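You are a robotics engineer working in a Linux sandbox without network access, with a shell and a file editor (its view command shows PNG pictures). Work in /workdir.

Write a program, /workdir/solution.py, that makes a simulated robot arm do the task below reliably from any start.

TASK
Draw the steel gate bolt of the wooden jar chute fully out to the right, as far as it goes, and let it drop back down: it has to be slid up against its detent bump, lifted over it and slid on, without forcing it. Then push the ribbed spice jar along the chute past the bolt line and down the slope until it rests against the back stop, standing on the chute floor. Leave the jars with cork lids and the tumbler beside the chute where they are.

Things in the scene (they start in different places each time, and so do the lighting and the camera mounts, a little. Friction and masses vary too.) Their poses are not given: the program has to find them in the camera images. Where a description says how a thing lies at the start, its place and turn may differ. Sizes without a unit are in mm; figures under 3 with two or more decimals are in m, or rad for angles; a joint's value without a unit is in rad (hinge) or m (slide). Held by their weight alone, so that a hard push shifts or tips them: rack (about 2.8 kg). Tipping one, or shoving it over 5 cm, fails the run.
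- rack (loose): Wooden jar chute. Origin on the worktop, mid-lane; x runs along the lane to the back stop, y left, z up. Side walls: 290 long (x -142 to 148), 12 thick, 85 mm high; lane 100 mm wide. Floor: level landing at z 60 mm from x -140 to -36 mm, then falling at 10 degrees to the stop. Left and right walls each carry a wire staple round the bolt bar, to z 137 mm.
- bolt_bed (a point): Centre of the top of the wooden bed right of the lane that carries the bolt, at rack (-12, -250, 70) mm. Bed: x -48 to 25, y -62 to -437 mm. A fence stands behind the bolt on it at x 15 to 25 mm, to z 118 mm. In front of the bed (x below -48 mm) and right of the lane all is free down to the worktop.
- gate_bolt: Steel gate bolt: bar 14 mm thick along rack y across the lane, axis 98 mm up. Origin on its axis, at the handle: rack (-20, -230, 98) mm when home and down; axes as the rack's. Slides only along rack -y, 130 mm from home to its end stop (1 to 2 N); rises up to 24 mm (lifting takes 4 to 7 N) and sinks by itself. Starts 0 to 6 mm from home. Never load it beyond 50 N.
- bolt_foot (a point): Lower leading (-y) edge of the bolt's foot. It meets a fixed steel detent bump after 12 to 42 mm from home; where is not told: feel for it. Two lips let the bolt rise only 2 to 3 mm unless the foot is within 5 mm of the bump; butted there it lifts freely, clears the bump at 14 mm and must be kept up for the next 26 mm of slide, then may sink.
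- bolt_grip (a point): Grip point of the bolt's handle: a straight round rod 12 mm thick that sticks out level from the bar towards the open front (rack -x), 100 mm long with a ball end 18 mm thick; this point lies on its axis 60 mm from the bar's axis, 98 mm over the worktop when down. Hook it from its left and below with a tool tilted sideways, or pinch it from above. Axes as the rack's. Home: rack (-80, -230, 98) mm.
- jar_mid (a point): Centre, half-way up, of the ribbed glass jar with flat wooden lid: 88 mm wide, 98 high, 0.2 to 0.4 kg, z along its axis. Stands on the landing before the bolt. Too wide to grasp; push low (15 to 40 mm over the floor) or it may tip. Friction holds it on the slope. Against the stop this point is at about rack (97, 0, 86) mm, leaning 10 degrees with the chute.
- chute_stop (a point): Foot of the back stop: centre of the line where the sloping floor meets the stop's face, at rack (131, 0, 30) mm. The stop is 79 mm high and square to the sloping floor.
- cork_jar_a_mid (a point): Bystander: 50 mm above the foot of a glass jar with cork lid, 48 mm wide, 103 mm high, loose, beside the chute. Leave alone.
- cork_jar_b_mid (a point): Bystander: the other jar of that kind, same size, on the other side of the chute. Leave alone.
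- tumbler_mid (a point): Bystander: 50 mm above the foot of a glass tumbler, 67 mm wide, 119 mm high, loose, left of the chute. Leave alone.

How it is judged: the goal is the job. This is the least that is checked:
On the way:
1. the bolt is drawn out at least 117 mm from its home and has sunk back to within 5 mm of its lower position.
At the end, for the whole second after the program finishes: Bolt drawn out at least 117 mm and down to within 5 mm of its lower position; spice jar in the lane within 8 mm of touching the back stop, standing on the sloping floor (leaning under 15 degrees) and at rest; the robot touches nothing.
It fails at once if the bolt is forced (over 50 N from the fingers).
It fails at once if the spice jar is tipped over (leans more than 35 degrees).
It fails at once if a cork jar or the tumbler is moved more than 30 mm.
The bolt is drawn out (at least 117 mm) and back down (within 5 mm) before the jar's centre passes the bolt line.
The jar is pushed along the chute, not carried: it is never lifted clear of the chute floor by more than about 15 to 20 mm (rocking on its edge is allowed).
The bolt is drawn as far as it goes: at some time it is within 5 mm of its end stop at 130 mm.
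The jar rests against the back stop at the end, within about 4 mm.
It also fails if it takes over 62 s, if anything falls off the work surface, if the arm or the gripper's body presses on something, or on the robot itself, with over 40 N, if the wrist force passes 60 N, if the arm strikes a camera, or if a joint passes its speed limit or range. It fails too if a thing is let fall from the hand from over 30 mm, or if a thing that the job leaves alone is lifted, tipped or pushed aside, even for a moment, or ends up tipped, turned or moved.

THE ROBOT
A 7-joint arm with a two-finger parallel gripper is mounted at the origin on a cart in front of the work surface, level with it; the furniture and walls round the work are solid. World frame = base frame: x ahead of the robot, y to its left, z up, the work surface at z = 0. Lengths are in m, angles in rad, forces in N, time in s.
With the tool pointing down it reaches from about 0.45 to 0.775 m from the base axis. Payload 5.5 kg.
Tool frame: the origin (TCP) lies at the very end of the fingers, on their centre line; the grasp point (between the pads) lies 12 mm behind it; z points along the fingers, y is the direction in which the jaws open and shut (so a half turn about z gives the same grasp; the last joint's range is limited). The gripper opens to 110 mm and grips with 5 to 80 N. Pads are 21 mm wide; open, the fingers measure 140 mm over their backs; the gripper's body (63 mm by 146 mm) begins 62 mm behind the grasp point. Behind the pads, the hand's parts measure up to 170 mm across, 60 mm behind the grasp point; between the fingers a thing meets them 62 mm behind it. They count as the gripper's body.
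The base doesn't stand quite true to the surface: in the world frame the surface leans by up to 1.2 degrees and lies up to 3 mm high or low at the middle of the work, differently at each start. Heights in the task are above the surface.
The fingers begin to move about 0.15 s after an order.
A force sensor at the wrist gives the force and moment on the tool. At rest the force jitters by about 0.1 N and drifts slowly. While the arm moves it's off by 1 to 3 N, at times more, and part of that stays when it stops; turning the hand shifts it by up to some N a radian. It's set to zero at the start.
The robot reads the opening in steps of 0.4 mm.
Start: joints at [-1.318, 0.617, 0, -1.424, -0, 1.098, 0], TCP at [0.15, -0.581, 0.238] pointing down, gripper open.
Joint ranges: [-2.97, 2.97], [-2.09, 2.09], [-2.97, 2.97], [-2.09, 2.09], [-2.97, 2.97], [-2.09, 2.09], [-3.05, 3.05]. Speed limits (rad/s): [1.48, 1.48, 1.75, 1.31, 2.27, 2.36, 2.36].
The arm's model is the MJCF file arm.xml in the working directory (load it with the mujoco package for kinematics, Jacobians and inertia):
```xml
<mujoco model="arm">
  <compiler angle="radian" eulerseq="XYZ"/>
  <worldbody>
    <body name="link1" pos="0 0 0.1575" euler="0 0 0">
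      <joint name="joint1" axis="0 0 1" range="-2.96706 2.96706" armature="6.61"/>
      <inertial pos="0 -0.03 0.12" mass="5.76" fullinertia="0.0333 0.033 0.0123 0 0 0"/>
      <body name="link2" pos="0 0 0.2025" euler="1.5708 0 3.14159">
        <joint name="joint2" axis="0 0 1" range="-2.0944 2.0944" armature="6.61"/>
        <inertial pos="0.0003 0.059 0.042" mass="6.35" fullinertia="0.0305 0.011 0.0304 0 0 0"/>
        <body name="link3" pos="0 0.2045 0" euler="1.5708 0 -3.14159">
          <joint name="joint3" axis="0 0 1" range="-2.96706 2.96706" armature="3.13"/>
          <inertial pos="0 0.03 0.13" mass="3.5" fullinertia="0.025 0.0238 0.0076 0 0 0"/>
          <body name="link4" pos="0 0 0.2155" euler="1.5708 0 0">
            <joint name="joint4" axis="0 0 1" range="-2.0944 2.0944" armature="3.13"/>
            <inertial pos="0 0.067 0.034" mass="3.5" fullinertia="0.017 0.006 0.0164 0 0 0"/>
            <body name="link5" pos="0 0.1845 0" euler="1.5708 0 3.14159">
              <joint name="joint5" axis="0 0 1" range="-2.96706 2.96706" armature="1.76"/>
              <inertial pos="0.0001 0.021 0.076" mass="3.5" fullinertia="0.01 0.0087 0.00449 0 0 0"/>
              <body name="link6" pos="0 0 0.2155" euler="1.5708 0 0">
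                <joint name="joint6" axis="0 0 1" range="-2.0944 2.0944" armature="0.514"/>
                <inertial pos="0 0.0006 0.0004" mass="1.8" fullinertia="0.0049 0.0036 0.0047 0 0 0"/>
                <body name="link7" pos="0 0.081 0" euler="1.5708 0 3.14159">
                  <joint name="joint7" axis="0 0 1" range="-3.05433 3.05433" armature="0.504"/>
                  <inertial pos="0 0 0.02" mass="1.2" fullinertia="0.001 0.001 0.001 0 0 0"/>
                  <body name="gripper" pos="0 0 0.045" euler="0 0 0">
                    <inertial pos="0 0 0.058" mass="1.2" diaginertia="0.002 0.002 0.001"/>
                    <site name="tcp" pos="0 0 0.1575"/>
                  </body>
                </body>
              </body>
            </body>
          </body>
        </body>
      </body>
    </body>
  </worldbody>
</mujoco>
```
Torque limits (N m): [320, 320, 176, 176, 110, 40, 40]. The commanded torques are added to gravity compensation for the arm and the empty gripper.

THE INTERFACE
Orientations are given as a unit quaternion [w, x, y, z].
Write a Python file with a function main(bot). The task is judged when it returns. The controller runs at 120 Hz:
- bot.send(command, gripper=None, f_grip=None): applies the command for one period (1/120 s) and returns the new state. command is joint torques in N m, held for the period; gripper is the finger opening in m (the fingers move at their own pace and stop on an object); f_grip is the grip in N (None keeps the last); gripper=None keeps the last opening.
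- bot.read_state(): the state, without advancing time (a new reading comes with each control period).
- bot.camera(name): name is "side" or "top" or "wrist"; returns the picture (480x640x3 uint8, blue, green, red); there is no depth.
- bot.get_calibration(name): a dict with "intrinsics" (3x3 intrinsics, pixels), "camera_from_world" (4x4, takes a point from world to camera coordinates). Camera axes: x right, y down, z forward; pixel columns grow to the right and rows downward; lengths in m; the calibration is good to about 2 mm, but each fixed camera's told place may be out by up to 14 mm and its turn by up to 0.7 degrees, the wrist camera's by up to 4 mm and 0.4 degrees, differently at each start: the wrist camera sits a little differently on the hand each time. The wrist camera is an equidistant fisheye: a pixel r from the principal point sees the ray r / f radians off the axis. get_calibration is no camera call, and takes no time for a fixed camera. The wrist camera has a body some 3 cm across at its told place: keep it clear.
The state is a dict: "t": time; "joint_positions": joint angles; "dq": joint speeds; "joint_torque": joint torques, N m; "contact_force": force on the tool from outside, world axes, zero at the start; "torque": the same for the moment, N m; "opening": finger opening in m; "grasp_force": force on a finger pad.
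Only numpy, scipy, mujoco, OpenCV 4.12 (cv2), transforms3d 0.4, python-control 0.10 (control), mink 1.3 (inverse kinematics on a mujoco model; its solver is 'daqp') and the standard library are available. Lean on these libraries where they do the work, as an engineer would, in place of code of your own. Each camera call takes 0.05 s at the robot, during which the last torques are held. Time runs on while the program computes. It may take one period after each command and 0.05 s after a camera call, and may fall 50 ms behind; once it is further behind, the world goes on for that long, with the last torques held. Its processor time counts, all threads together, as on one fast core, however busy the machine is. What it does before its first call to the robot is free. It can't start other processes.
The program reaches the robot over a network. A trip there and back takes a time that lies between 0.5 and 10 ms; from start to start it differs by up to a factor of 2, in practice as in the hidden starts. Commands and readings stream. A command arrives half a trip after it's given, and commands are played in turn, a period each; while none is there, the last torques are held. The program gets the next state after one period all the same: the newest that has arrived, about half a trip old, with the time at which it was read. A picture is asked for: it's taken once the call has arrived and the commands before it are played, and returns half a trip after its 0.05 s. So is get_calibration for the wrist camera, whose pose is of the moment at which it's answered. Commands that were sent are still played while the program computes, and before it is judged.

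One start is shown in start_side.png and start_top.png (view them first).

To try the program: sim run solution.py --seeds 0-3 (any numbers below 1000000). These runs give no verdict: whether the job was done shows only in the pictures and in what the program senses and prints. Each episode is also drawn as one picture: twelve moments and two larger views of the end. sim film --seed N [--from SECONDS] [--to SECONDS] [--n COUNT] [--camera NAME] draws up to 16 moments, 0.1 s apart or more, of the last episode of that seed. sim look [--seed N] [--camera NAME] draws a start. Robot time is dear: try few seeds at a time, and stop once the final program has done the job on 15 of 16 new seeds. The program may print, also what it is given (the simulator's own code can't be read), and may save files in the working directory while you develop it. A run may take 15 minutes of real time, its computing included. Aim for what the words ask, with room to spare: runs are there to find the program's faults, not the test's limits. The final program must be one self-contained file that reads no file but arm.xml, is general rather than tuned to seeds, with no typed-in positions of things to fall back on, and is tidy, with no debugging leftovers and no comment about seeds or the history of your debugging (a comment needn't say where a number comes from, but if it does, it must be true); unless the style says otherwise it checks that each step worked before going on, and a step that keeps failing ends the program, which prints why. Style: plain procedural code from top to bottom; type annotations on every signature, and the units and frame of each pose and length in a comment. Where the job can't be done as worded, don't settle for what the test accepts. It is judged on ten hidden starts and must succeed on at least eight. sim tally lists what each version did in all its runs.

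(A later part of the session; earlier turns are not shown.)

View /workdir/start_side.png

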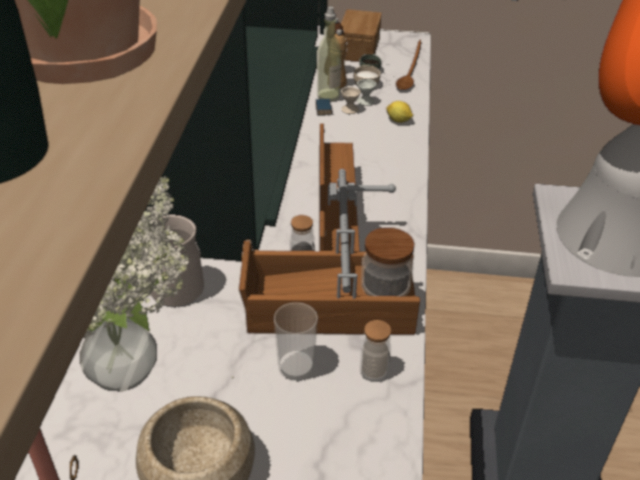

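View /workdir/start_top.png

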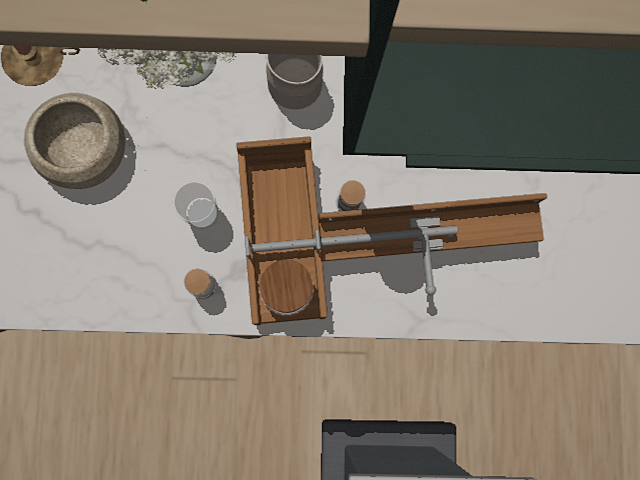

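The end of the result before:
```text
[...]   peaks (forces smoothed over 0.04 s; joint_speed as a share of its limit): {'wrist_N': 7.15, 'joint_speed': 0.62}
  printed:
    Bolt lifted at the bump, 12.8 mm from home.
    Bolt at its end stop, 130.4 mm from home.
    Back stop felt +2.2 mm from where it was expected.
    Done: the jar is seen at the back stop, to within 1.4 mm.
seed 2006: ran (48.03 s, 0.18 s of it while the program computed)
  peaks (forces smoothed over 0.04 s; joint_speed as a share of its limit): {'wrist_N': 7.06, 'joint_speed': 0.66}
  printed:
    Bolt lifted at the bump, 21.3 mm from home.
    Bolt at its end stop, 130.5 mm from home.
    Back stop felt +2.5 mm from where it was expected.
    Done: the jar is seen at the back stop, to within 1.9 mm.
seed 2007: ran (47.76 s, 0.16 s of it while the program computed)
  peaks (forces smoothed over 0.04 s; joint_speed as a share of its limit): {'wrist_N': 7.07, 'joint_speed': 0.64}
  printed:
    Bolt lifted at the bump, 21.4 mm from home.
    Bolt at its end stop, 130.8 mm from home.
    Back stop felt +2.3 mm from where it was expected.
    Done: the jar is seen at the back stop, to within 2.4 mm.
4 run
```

```bash
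cd /workdir; sim run solution.py --seeds 2008-2011 | grep -v drawn; sim run solution.py --seeds 2012-2015| grep -v drawn; python - <<'E'
import cv2,glob,numpy as np
for k,n in ((2000,'f.png'),(2008,'g.png')):
    ims=[]
    for s in range(k,k+8):
        im=cv2.imread(glob.glob(f'pics/film_*_{s}.png')[0])
        a=np.vstack([im[:225,70:230],im[450:675,970:1130]]);t=np.hstack([a,im[675:,150:600],im[675:,720:1160]])
        cv2.putText(t,str(s),(200,420),0,1,(0,255,255),2);ims.append(t)
    cv2.imwrite(n,np.vstack([np.hstack(ims[i:i+2]) for i in range(0,8,2)]))
E
sim tally
```

View /workdir/f.png

View /workdir/g.png

```text
seed 2008: ran (47.58 s, 0.15 s of it while the program computed)
  peaks (forces smoothed over 0.04 s; joint_speed as a share of its limit): {'wrist_N': 7.79, 'joint_speed': 0.68}
  printed:
    Bolt lifted at the bump, 20.2 mm from home.
    Bolt at its end stop, 130.8 mm from home.
    Back stop felt +2.0 mm from where it was expected.
    Done: the jar is seen at the back stop, to within 1.9 mm.
seed 2009: ran (47.64 s, 0.16 s of it while the program computed)
  peaks (forces smoothed over 0.04 s; joint_speed as a share of its limit): {'wrist_N': 6.99, 'joint_speed': 0.66}
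  printed:
    Bolt lifted at the bump, 22.4 mm from home.
    Bolt at its end stop, 130.4 mm from home.
    Back stop felt +2.1 mm from where it was expected.
    Done: the jar is seen at the back stop, to within 0.9 mm.
seed 2010: ran (48.59 s, 0.12 s of it while the program computed)
  peaks (forces smoothed over 0.04 s; joint_speed as a share of its limit): {'wrist_N': 7.13, 'joint_speed': 0.68}
  printed:
    Bolt lifted at the bump, 38.0 mm from home.
    Bolt at its end stop, 130.4 mm from home.
    Back stop felt +1.9 mm from where it was expected.
    Done: the jar is seen at the back stop, to within 1.9 mm.
seed 2011: ran (48.43 s, 0.13 s of it while the program computed)
  peaks (forces smoothed over 0.04 s; joint_speed as a share of its limit): {'wrist_N': 7.2, 'joint_speed': 0.68}
  printed:
    Bolt lifted at the bump, 32.1 mm from home.
    Bolt at its end stop, 130.7 mm from home.
    Back stop felt +2.4 mm from where it was expected.
    Done: the jar is seen at the back stop, to within 2.4 mm.
4 run
seed 2012: ran (48.68 s, 0.17 s of it while the program computed)
  peaks (forces smoothed over 0.04 s; joint_speed as a share of its limit): {'wrist_N': 7.18, 'joint_speed': 0.67}
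  printed:
    Bolt lifted at the bump, 37.8 mm from home.
    Bolt at its end stop, 130.7 mm from home.
    Back stop felt +1.8 mm from where it was expected.
    Done: the jar is seen at the back stop, to within 0.4 mm.
seed 2013: ran (48.79 s, 0.14 s of it while the program computed)
  peaks (forces smoothed over 0.04 s; joint_speed as a share of its limit): {'wrist_N': 7.03, 'joint_speed': 0.62}
  printed:
    Bolt lifted at the bump, 37.7 mm from home.
    Bolt at its end stop, 130.7 mm from home.
    Back stop felt +2.0 mm from where it was expected.
    Done: the jar is seen at the back stop, to within 1.4 mm.
seed 2014: ran (48.79 s, 0.16 s of it while the program computed)
  peaks (forces smoothed over 0.04 s; joint_speed as a share of its limit): {'wrist_N': 7.26, 'joint_speed': 0.64}
  printed:
    Bolt lifted at the bump, 36.0 mm from home.
    Bolt at its end stop, 130.3 mm from home.
    Back stop felt +2.4 mm from where it was expected.
    Done: the jar is seen at the back stop, to within 1.9 mm.
seed 2015: ran (47.64 s, 0.17 s of it while the program computed)
  peaks (forces smoothed over 0.04 s; joint_speed as a share of its limit): {'wrist_N': 7.38, 'joint_speed': 0.6}
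  printed:
    Bolt lifted at the bump, 17.7 mm from home.
    Bolt at its end stop, 131.3 mm from home.
    Back stop felt +2.2 mm from where it was expected.
    Done: the jar is seen at the back stop, to within 3.4 mm.
4 run
version 1, probe0.py: 1 runs, on seeds 1; peak wrist force 0 N, highest fall 0 mm, largest shift of a thing to be left alone 0 mm
version 2, probe1.py: 1 runs, on seeds 1; peak wrist force 2 N, highest fall 0 mm, largest shift of a thing to be left alone 0 mm
version 3, dev.py: 4 runs, on seeds 1,11,20,25; peak wrist force 7 N, highest fall 0 mm, largest shift of a thing to be left alone 0 mm
version 4, solution.py: 4 runs, on seeds 1000-1003; peak wrist force 7 N, highest fall 0 mm, largest shift of a thing to be left alone 0 mm
version 5, solution.py as it stands: 16 runs, on seeds 2000-2015; peak wrist force 8 N, highest fall 0 mm, largest shift of a thing to be left alone 0 mm
```

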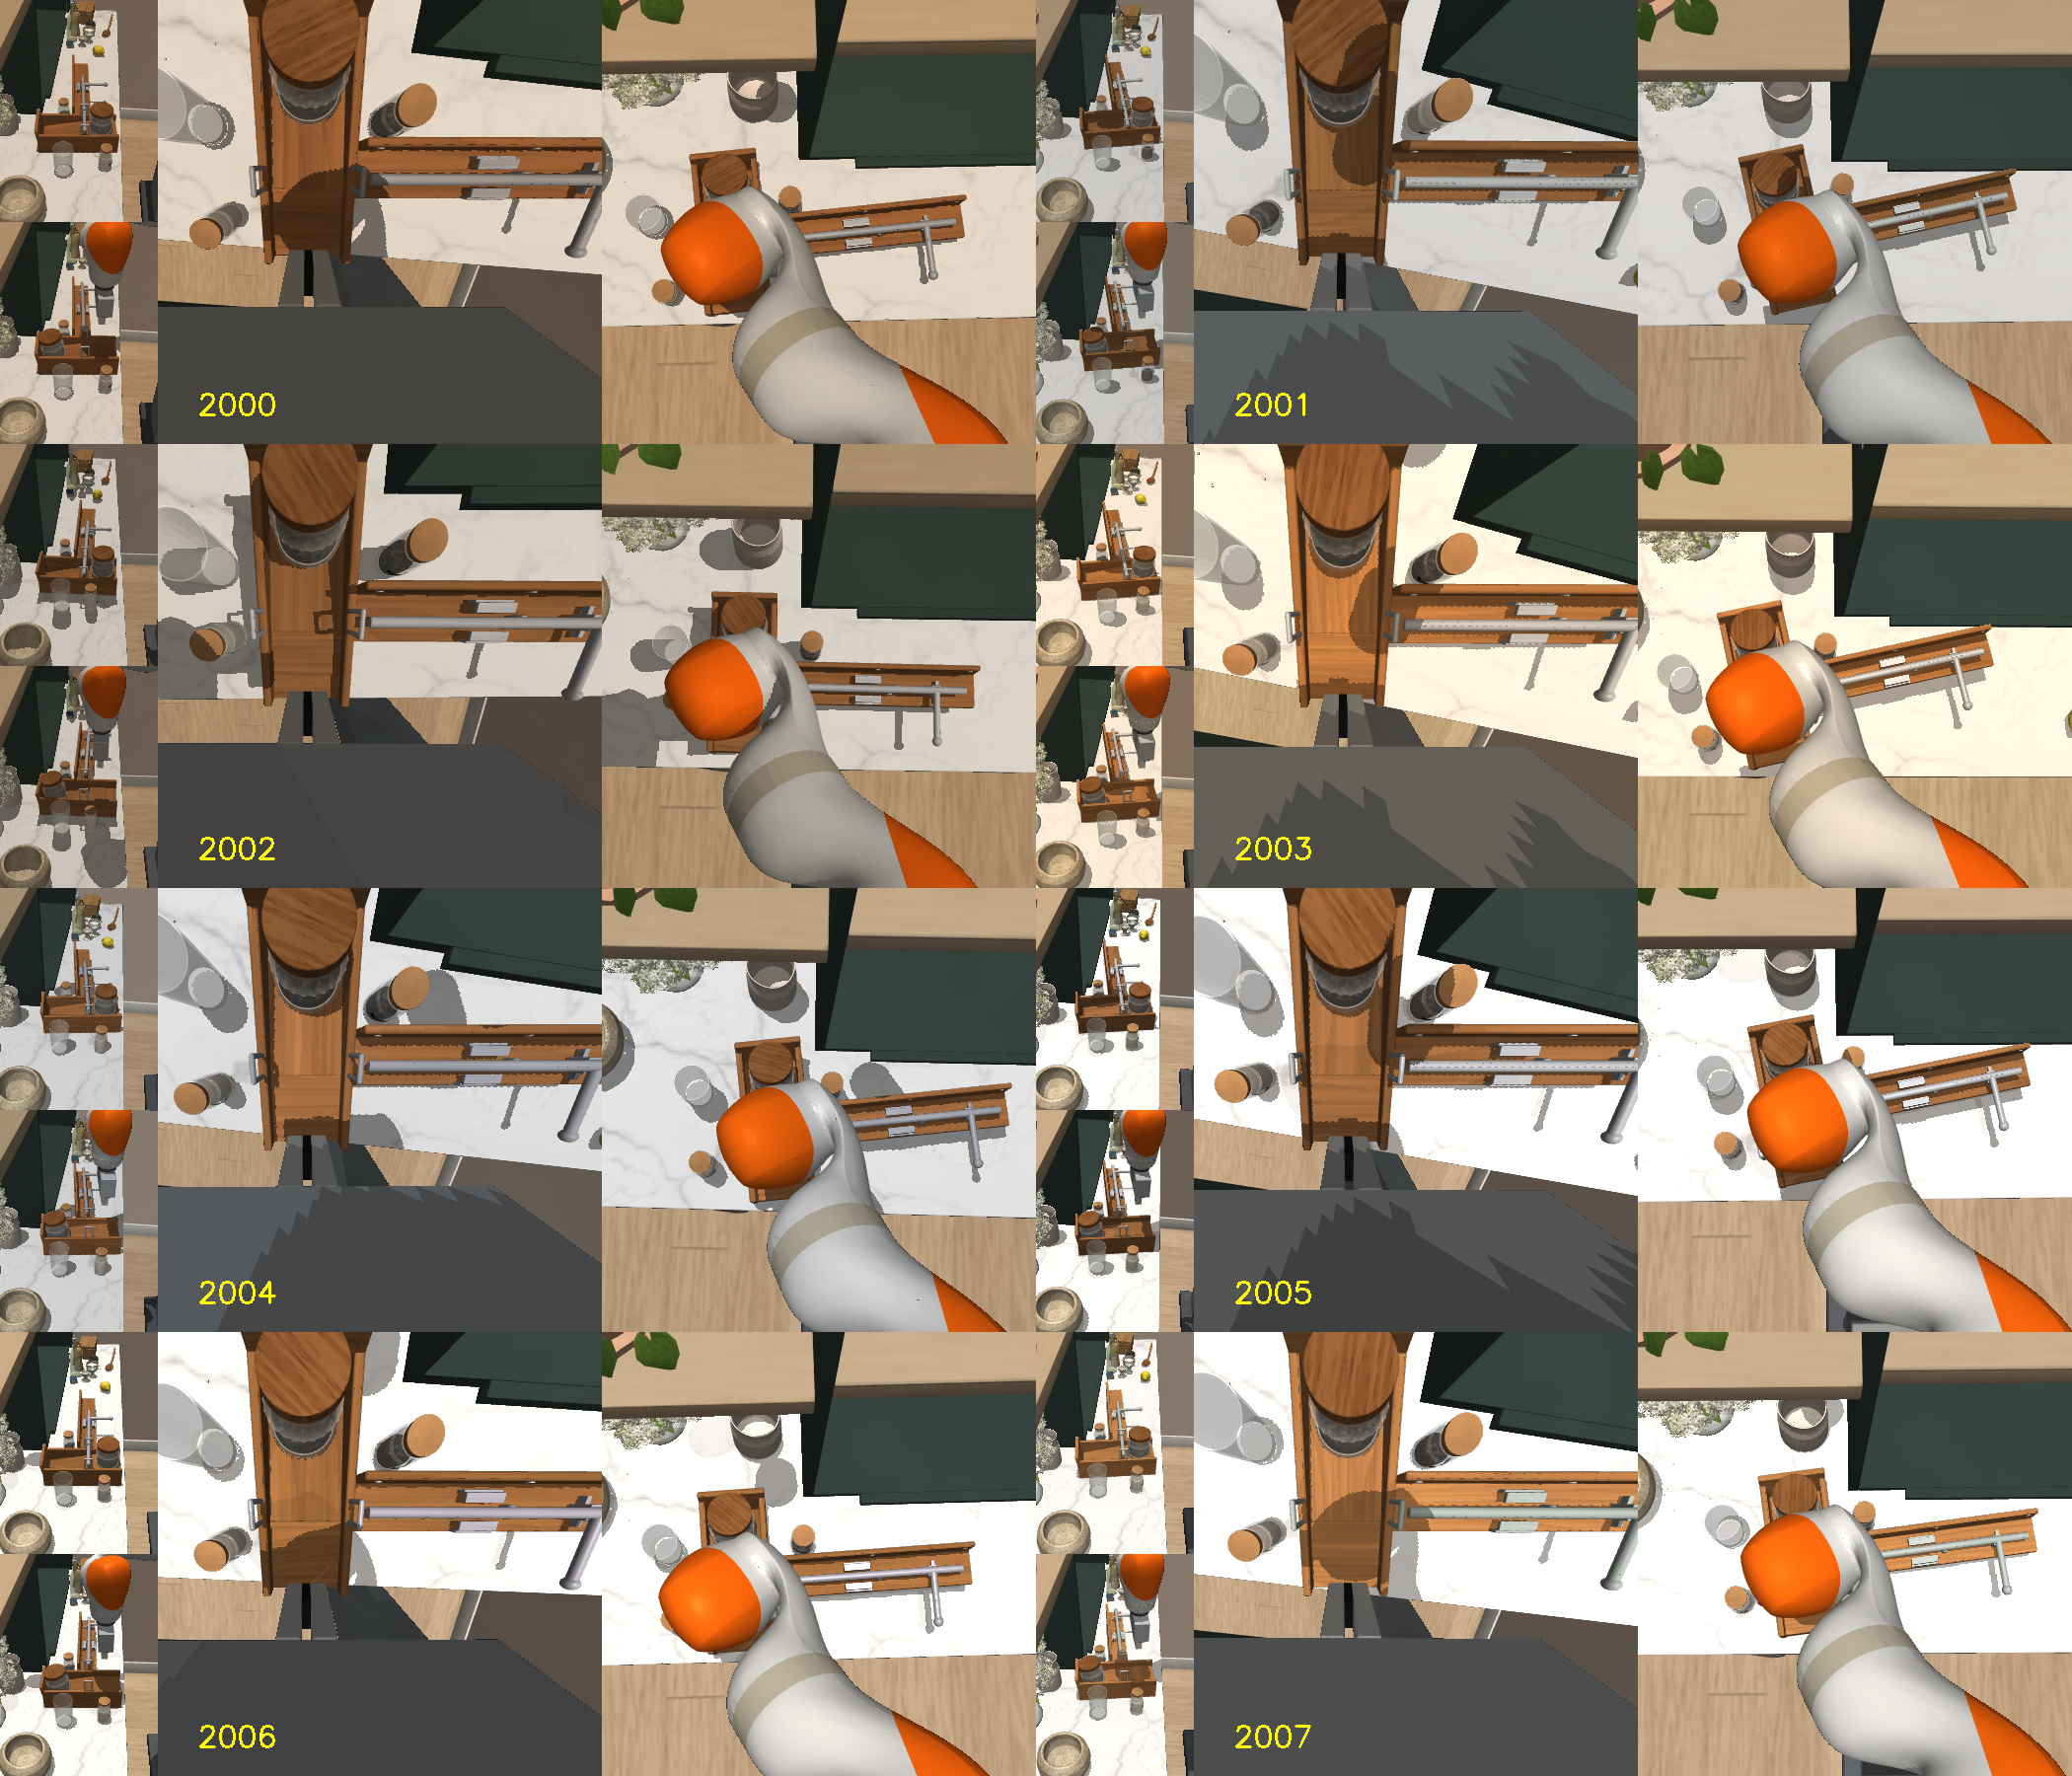

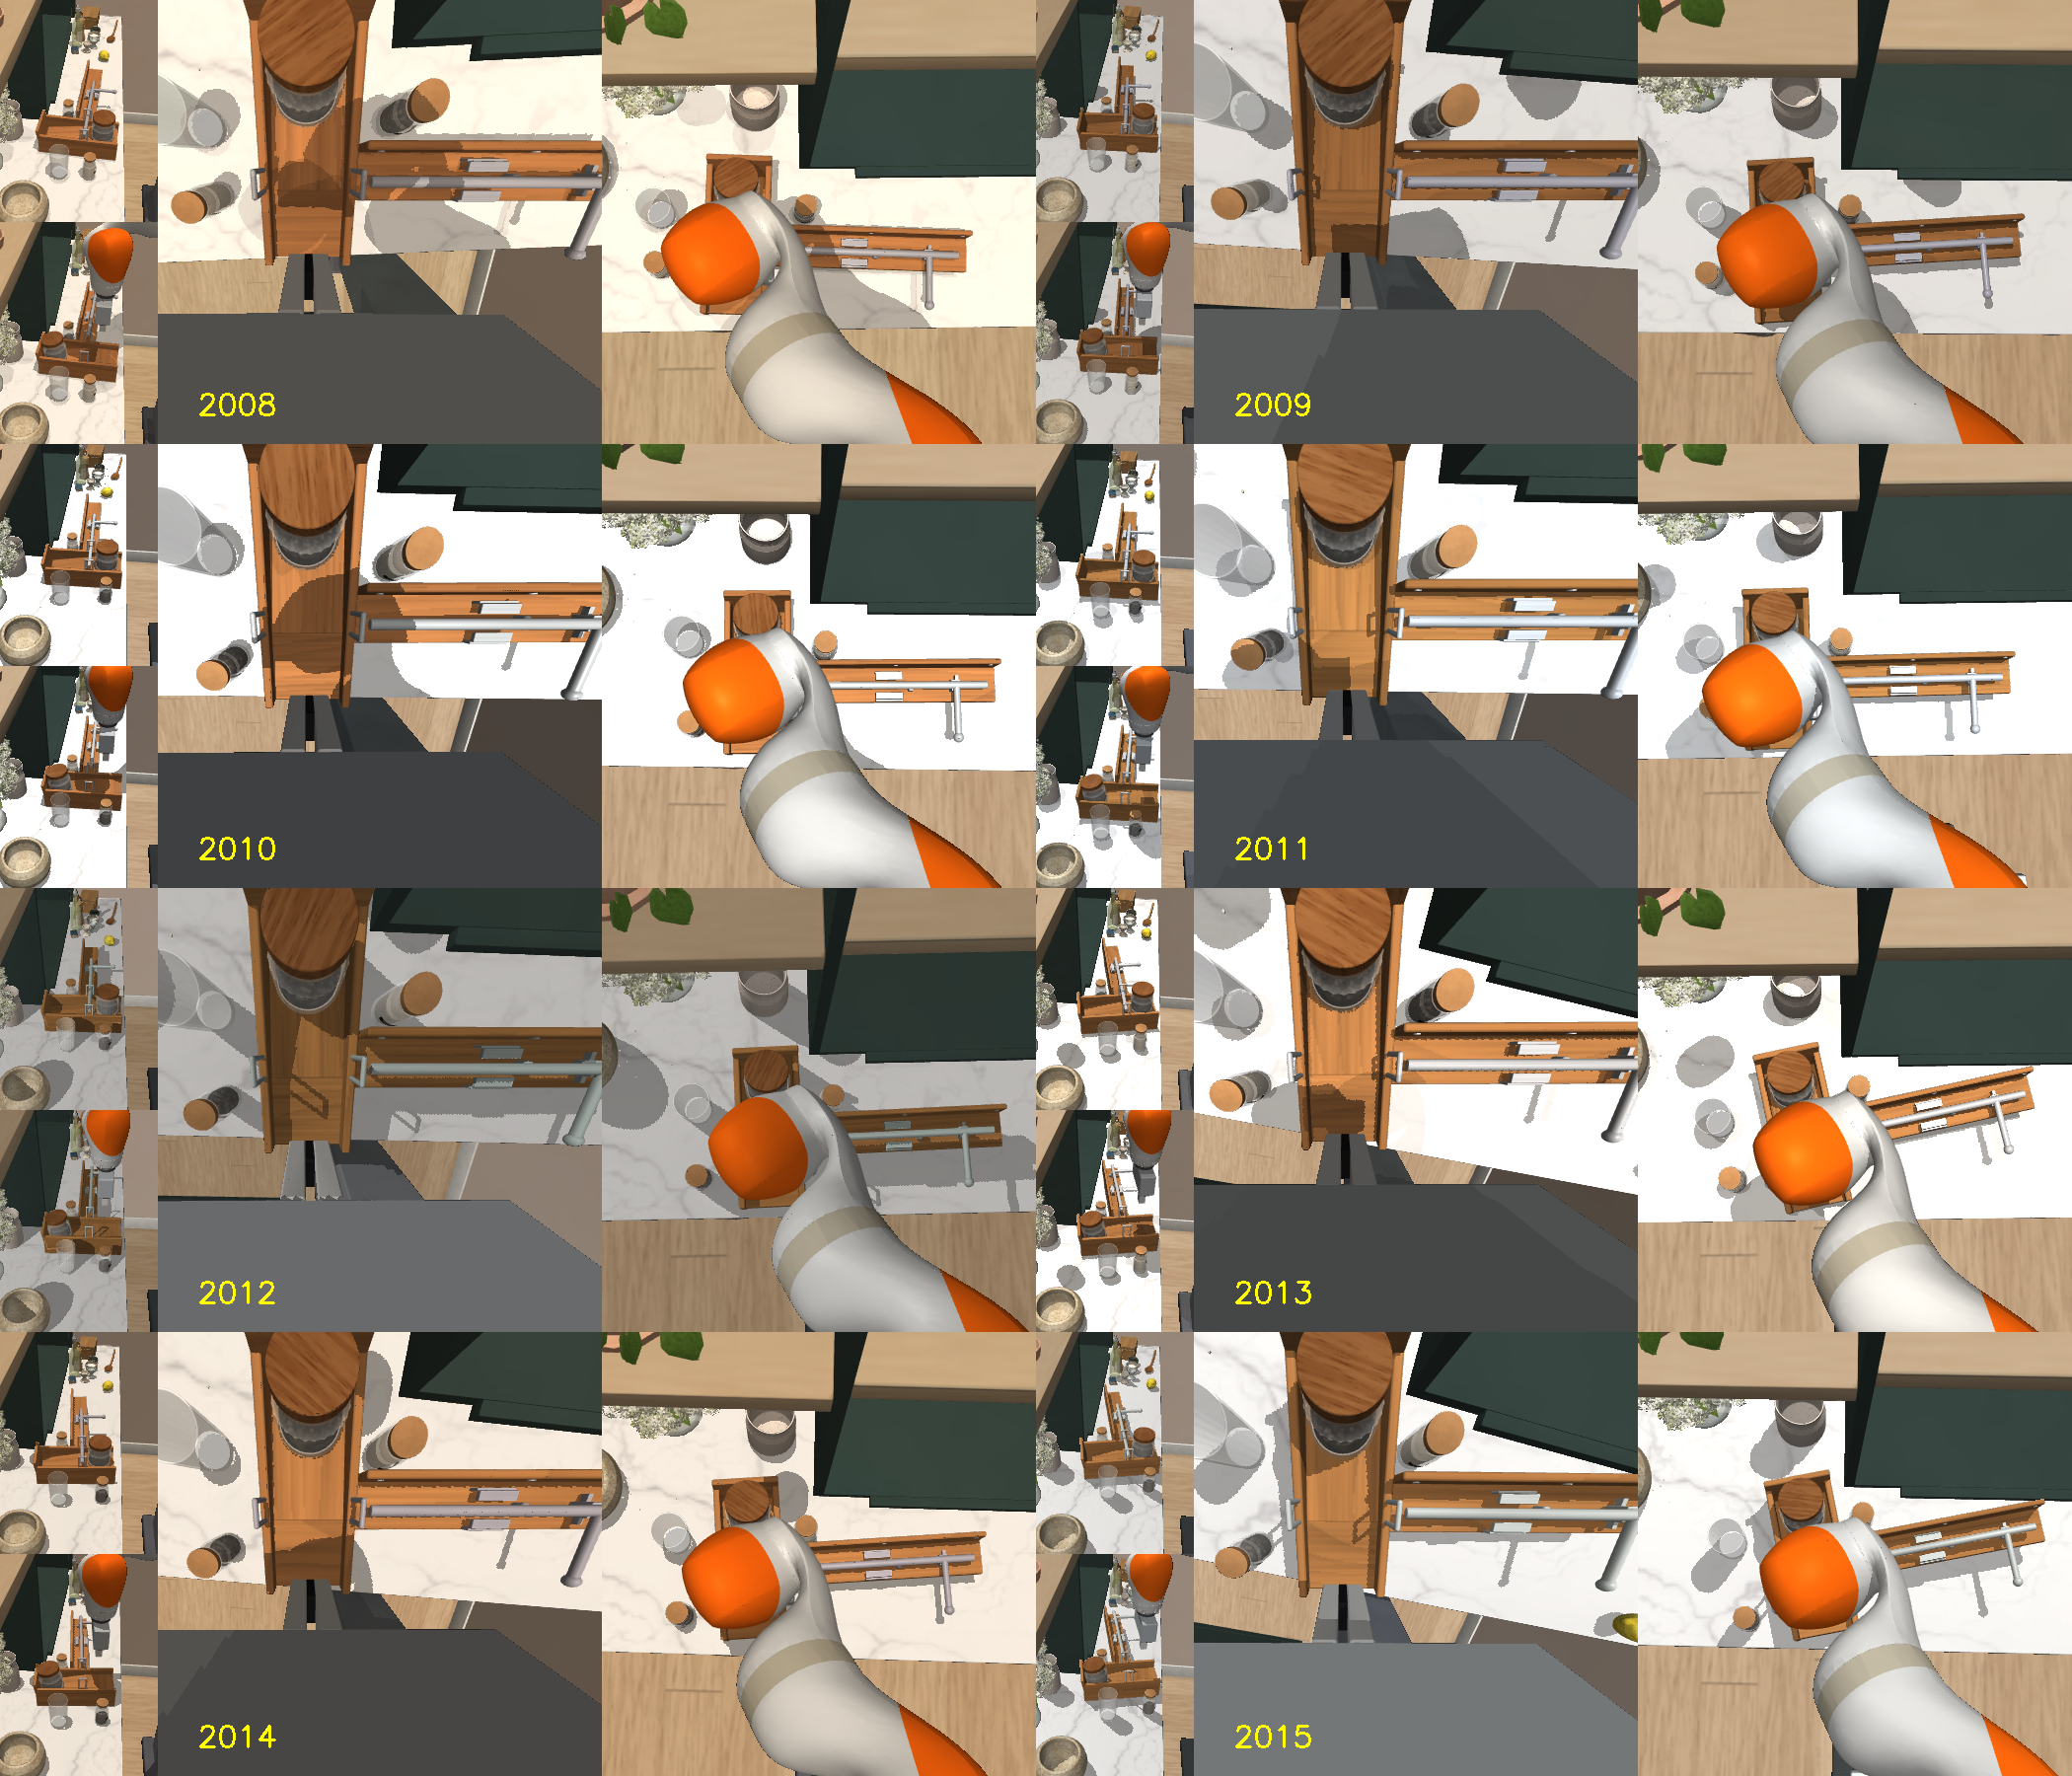

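```bash
cd /workdir; rm -rf probe0.py probe1.py lib.py vis.py t.py t2.py dev.py devtail.py plot.py chk.py m.png p.png f.png g.png data __pycache__; ls; grep -n -i -E "seed|debug|pickle|open\(" solution.py; python - <<'E'
import ast
t=ast.parse(open('solution.py').read())
print('unannotated:',[f.name for f in ast.walk(t) if isinstance(f,ast.FunctionDef) and (f.returns is None or any(a.annotation is None for a in f.args.args))])
E
sim tally | tail -1
```

```text
arm.xml
pics
solution.py
start_side.png
start_top.png
unannotated: []
version 5, solution.py as it stands: 16 runs, on seeds 2000-2015; peak wrist force 8 N, highest fall 0 mm, largest shift of a thing to be left alone 0 mm
```

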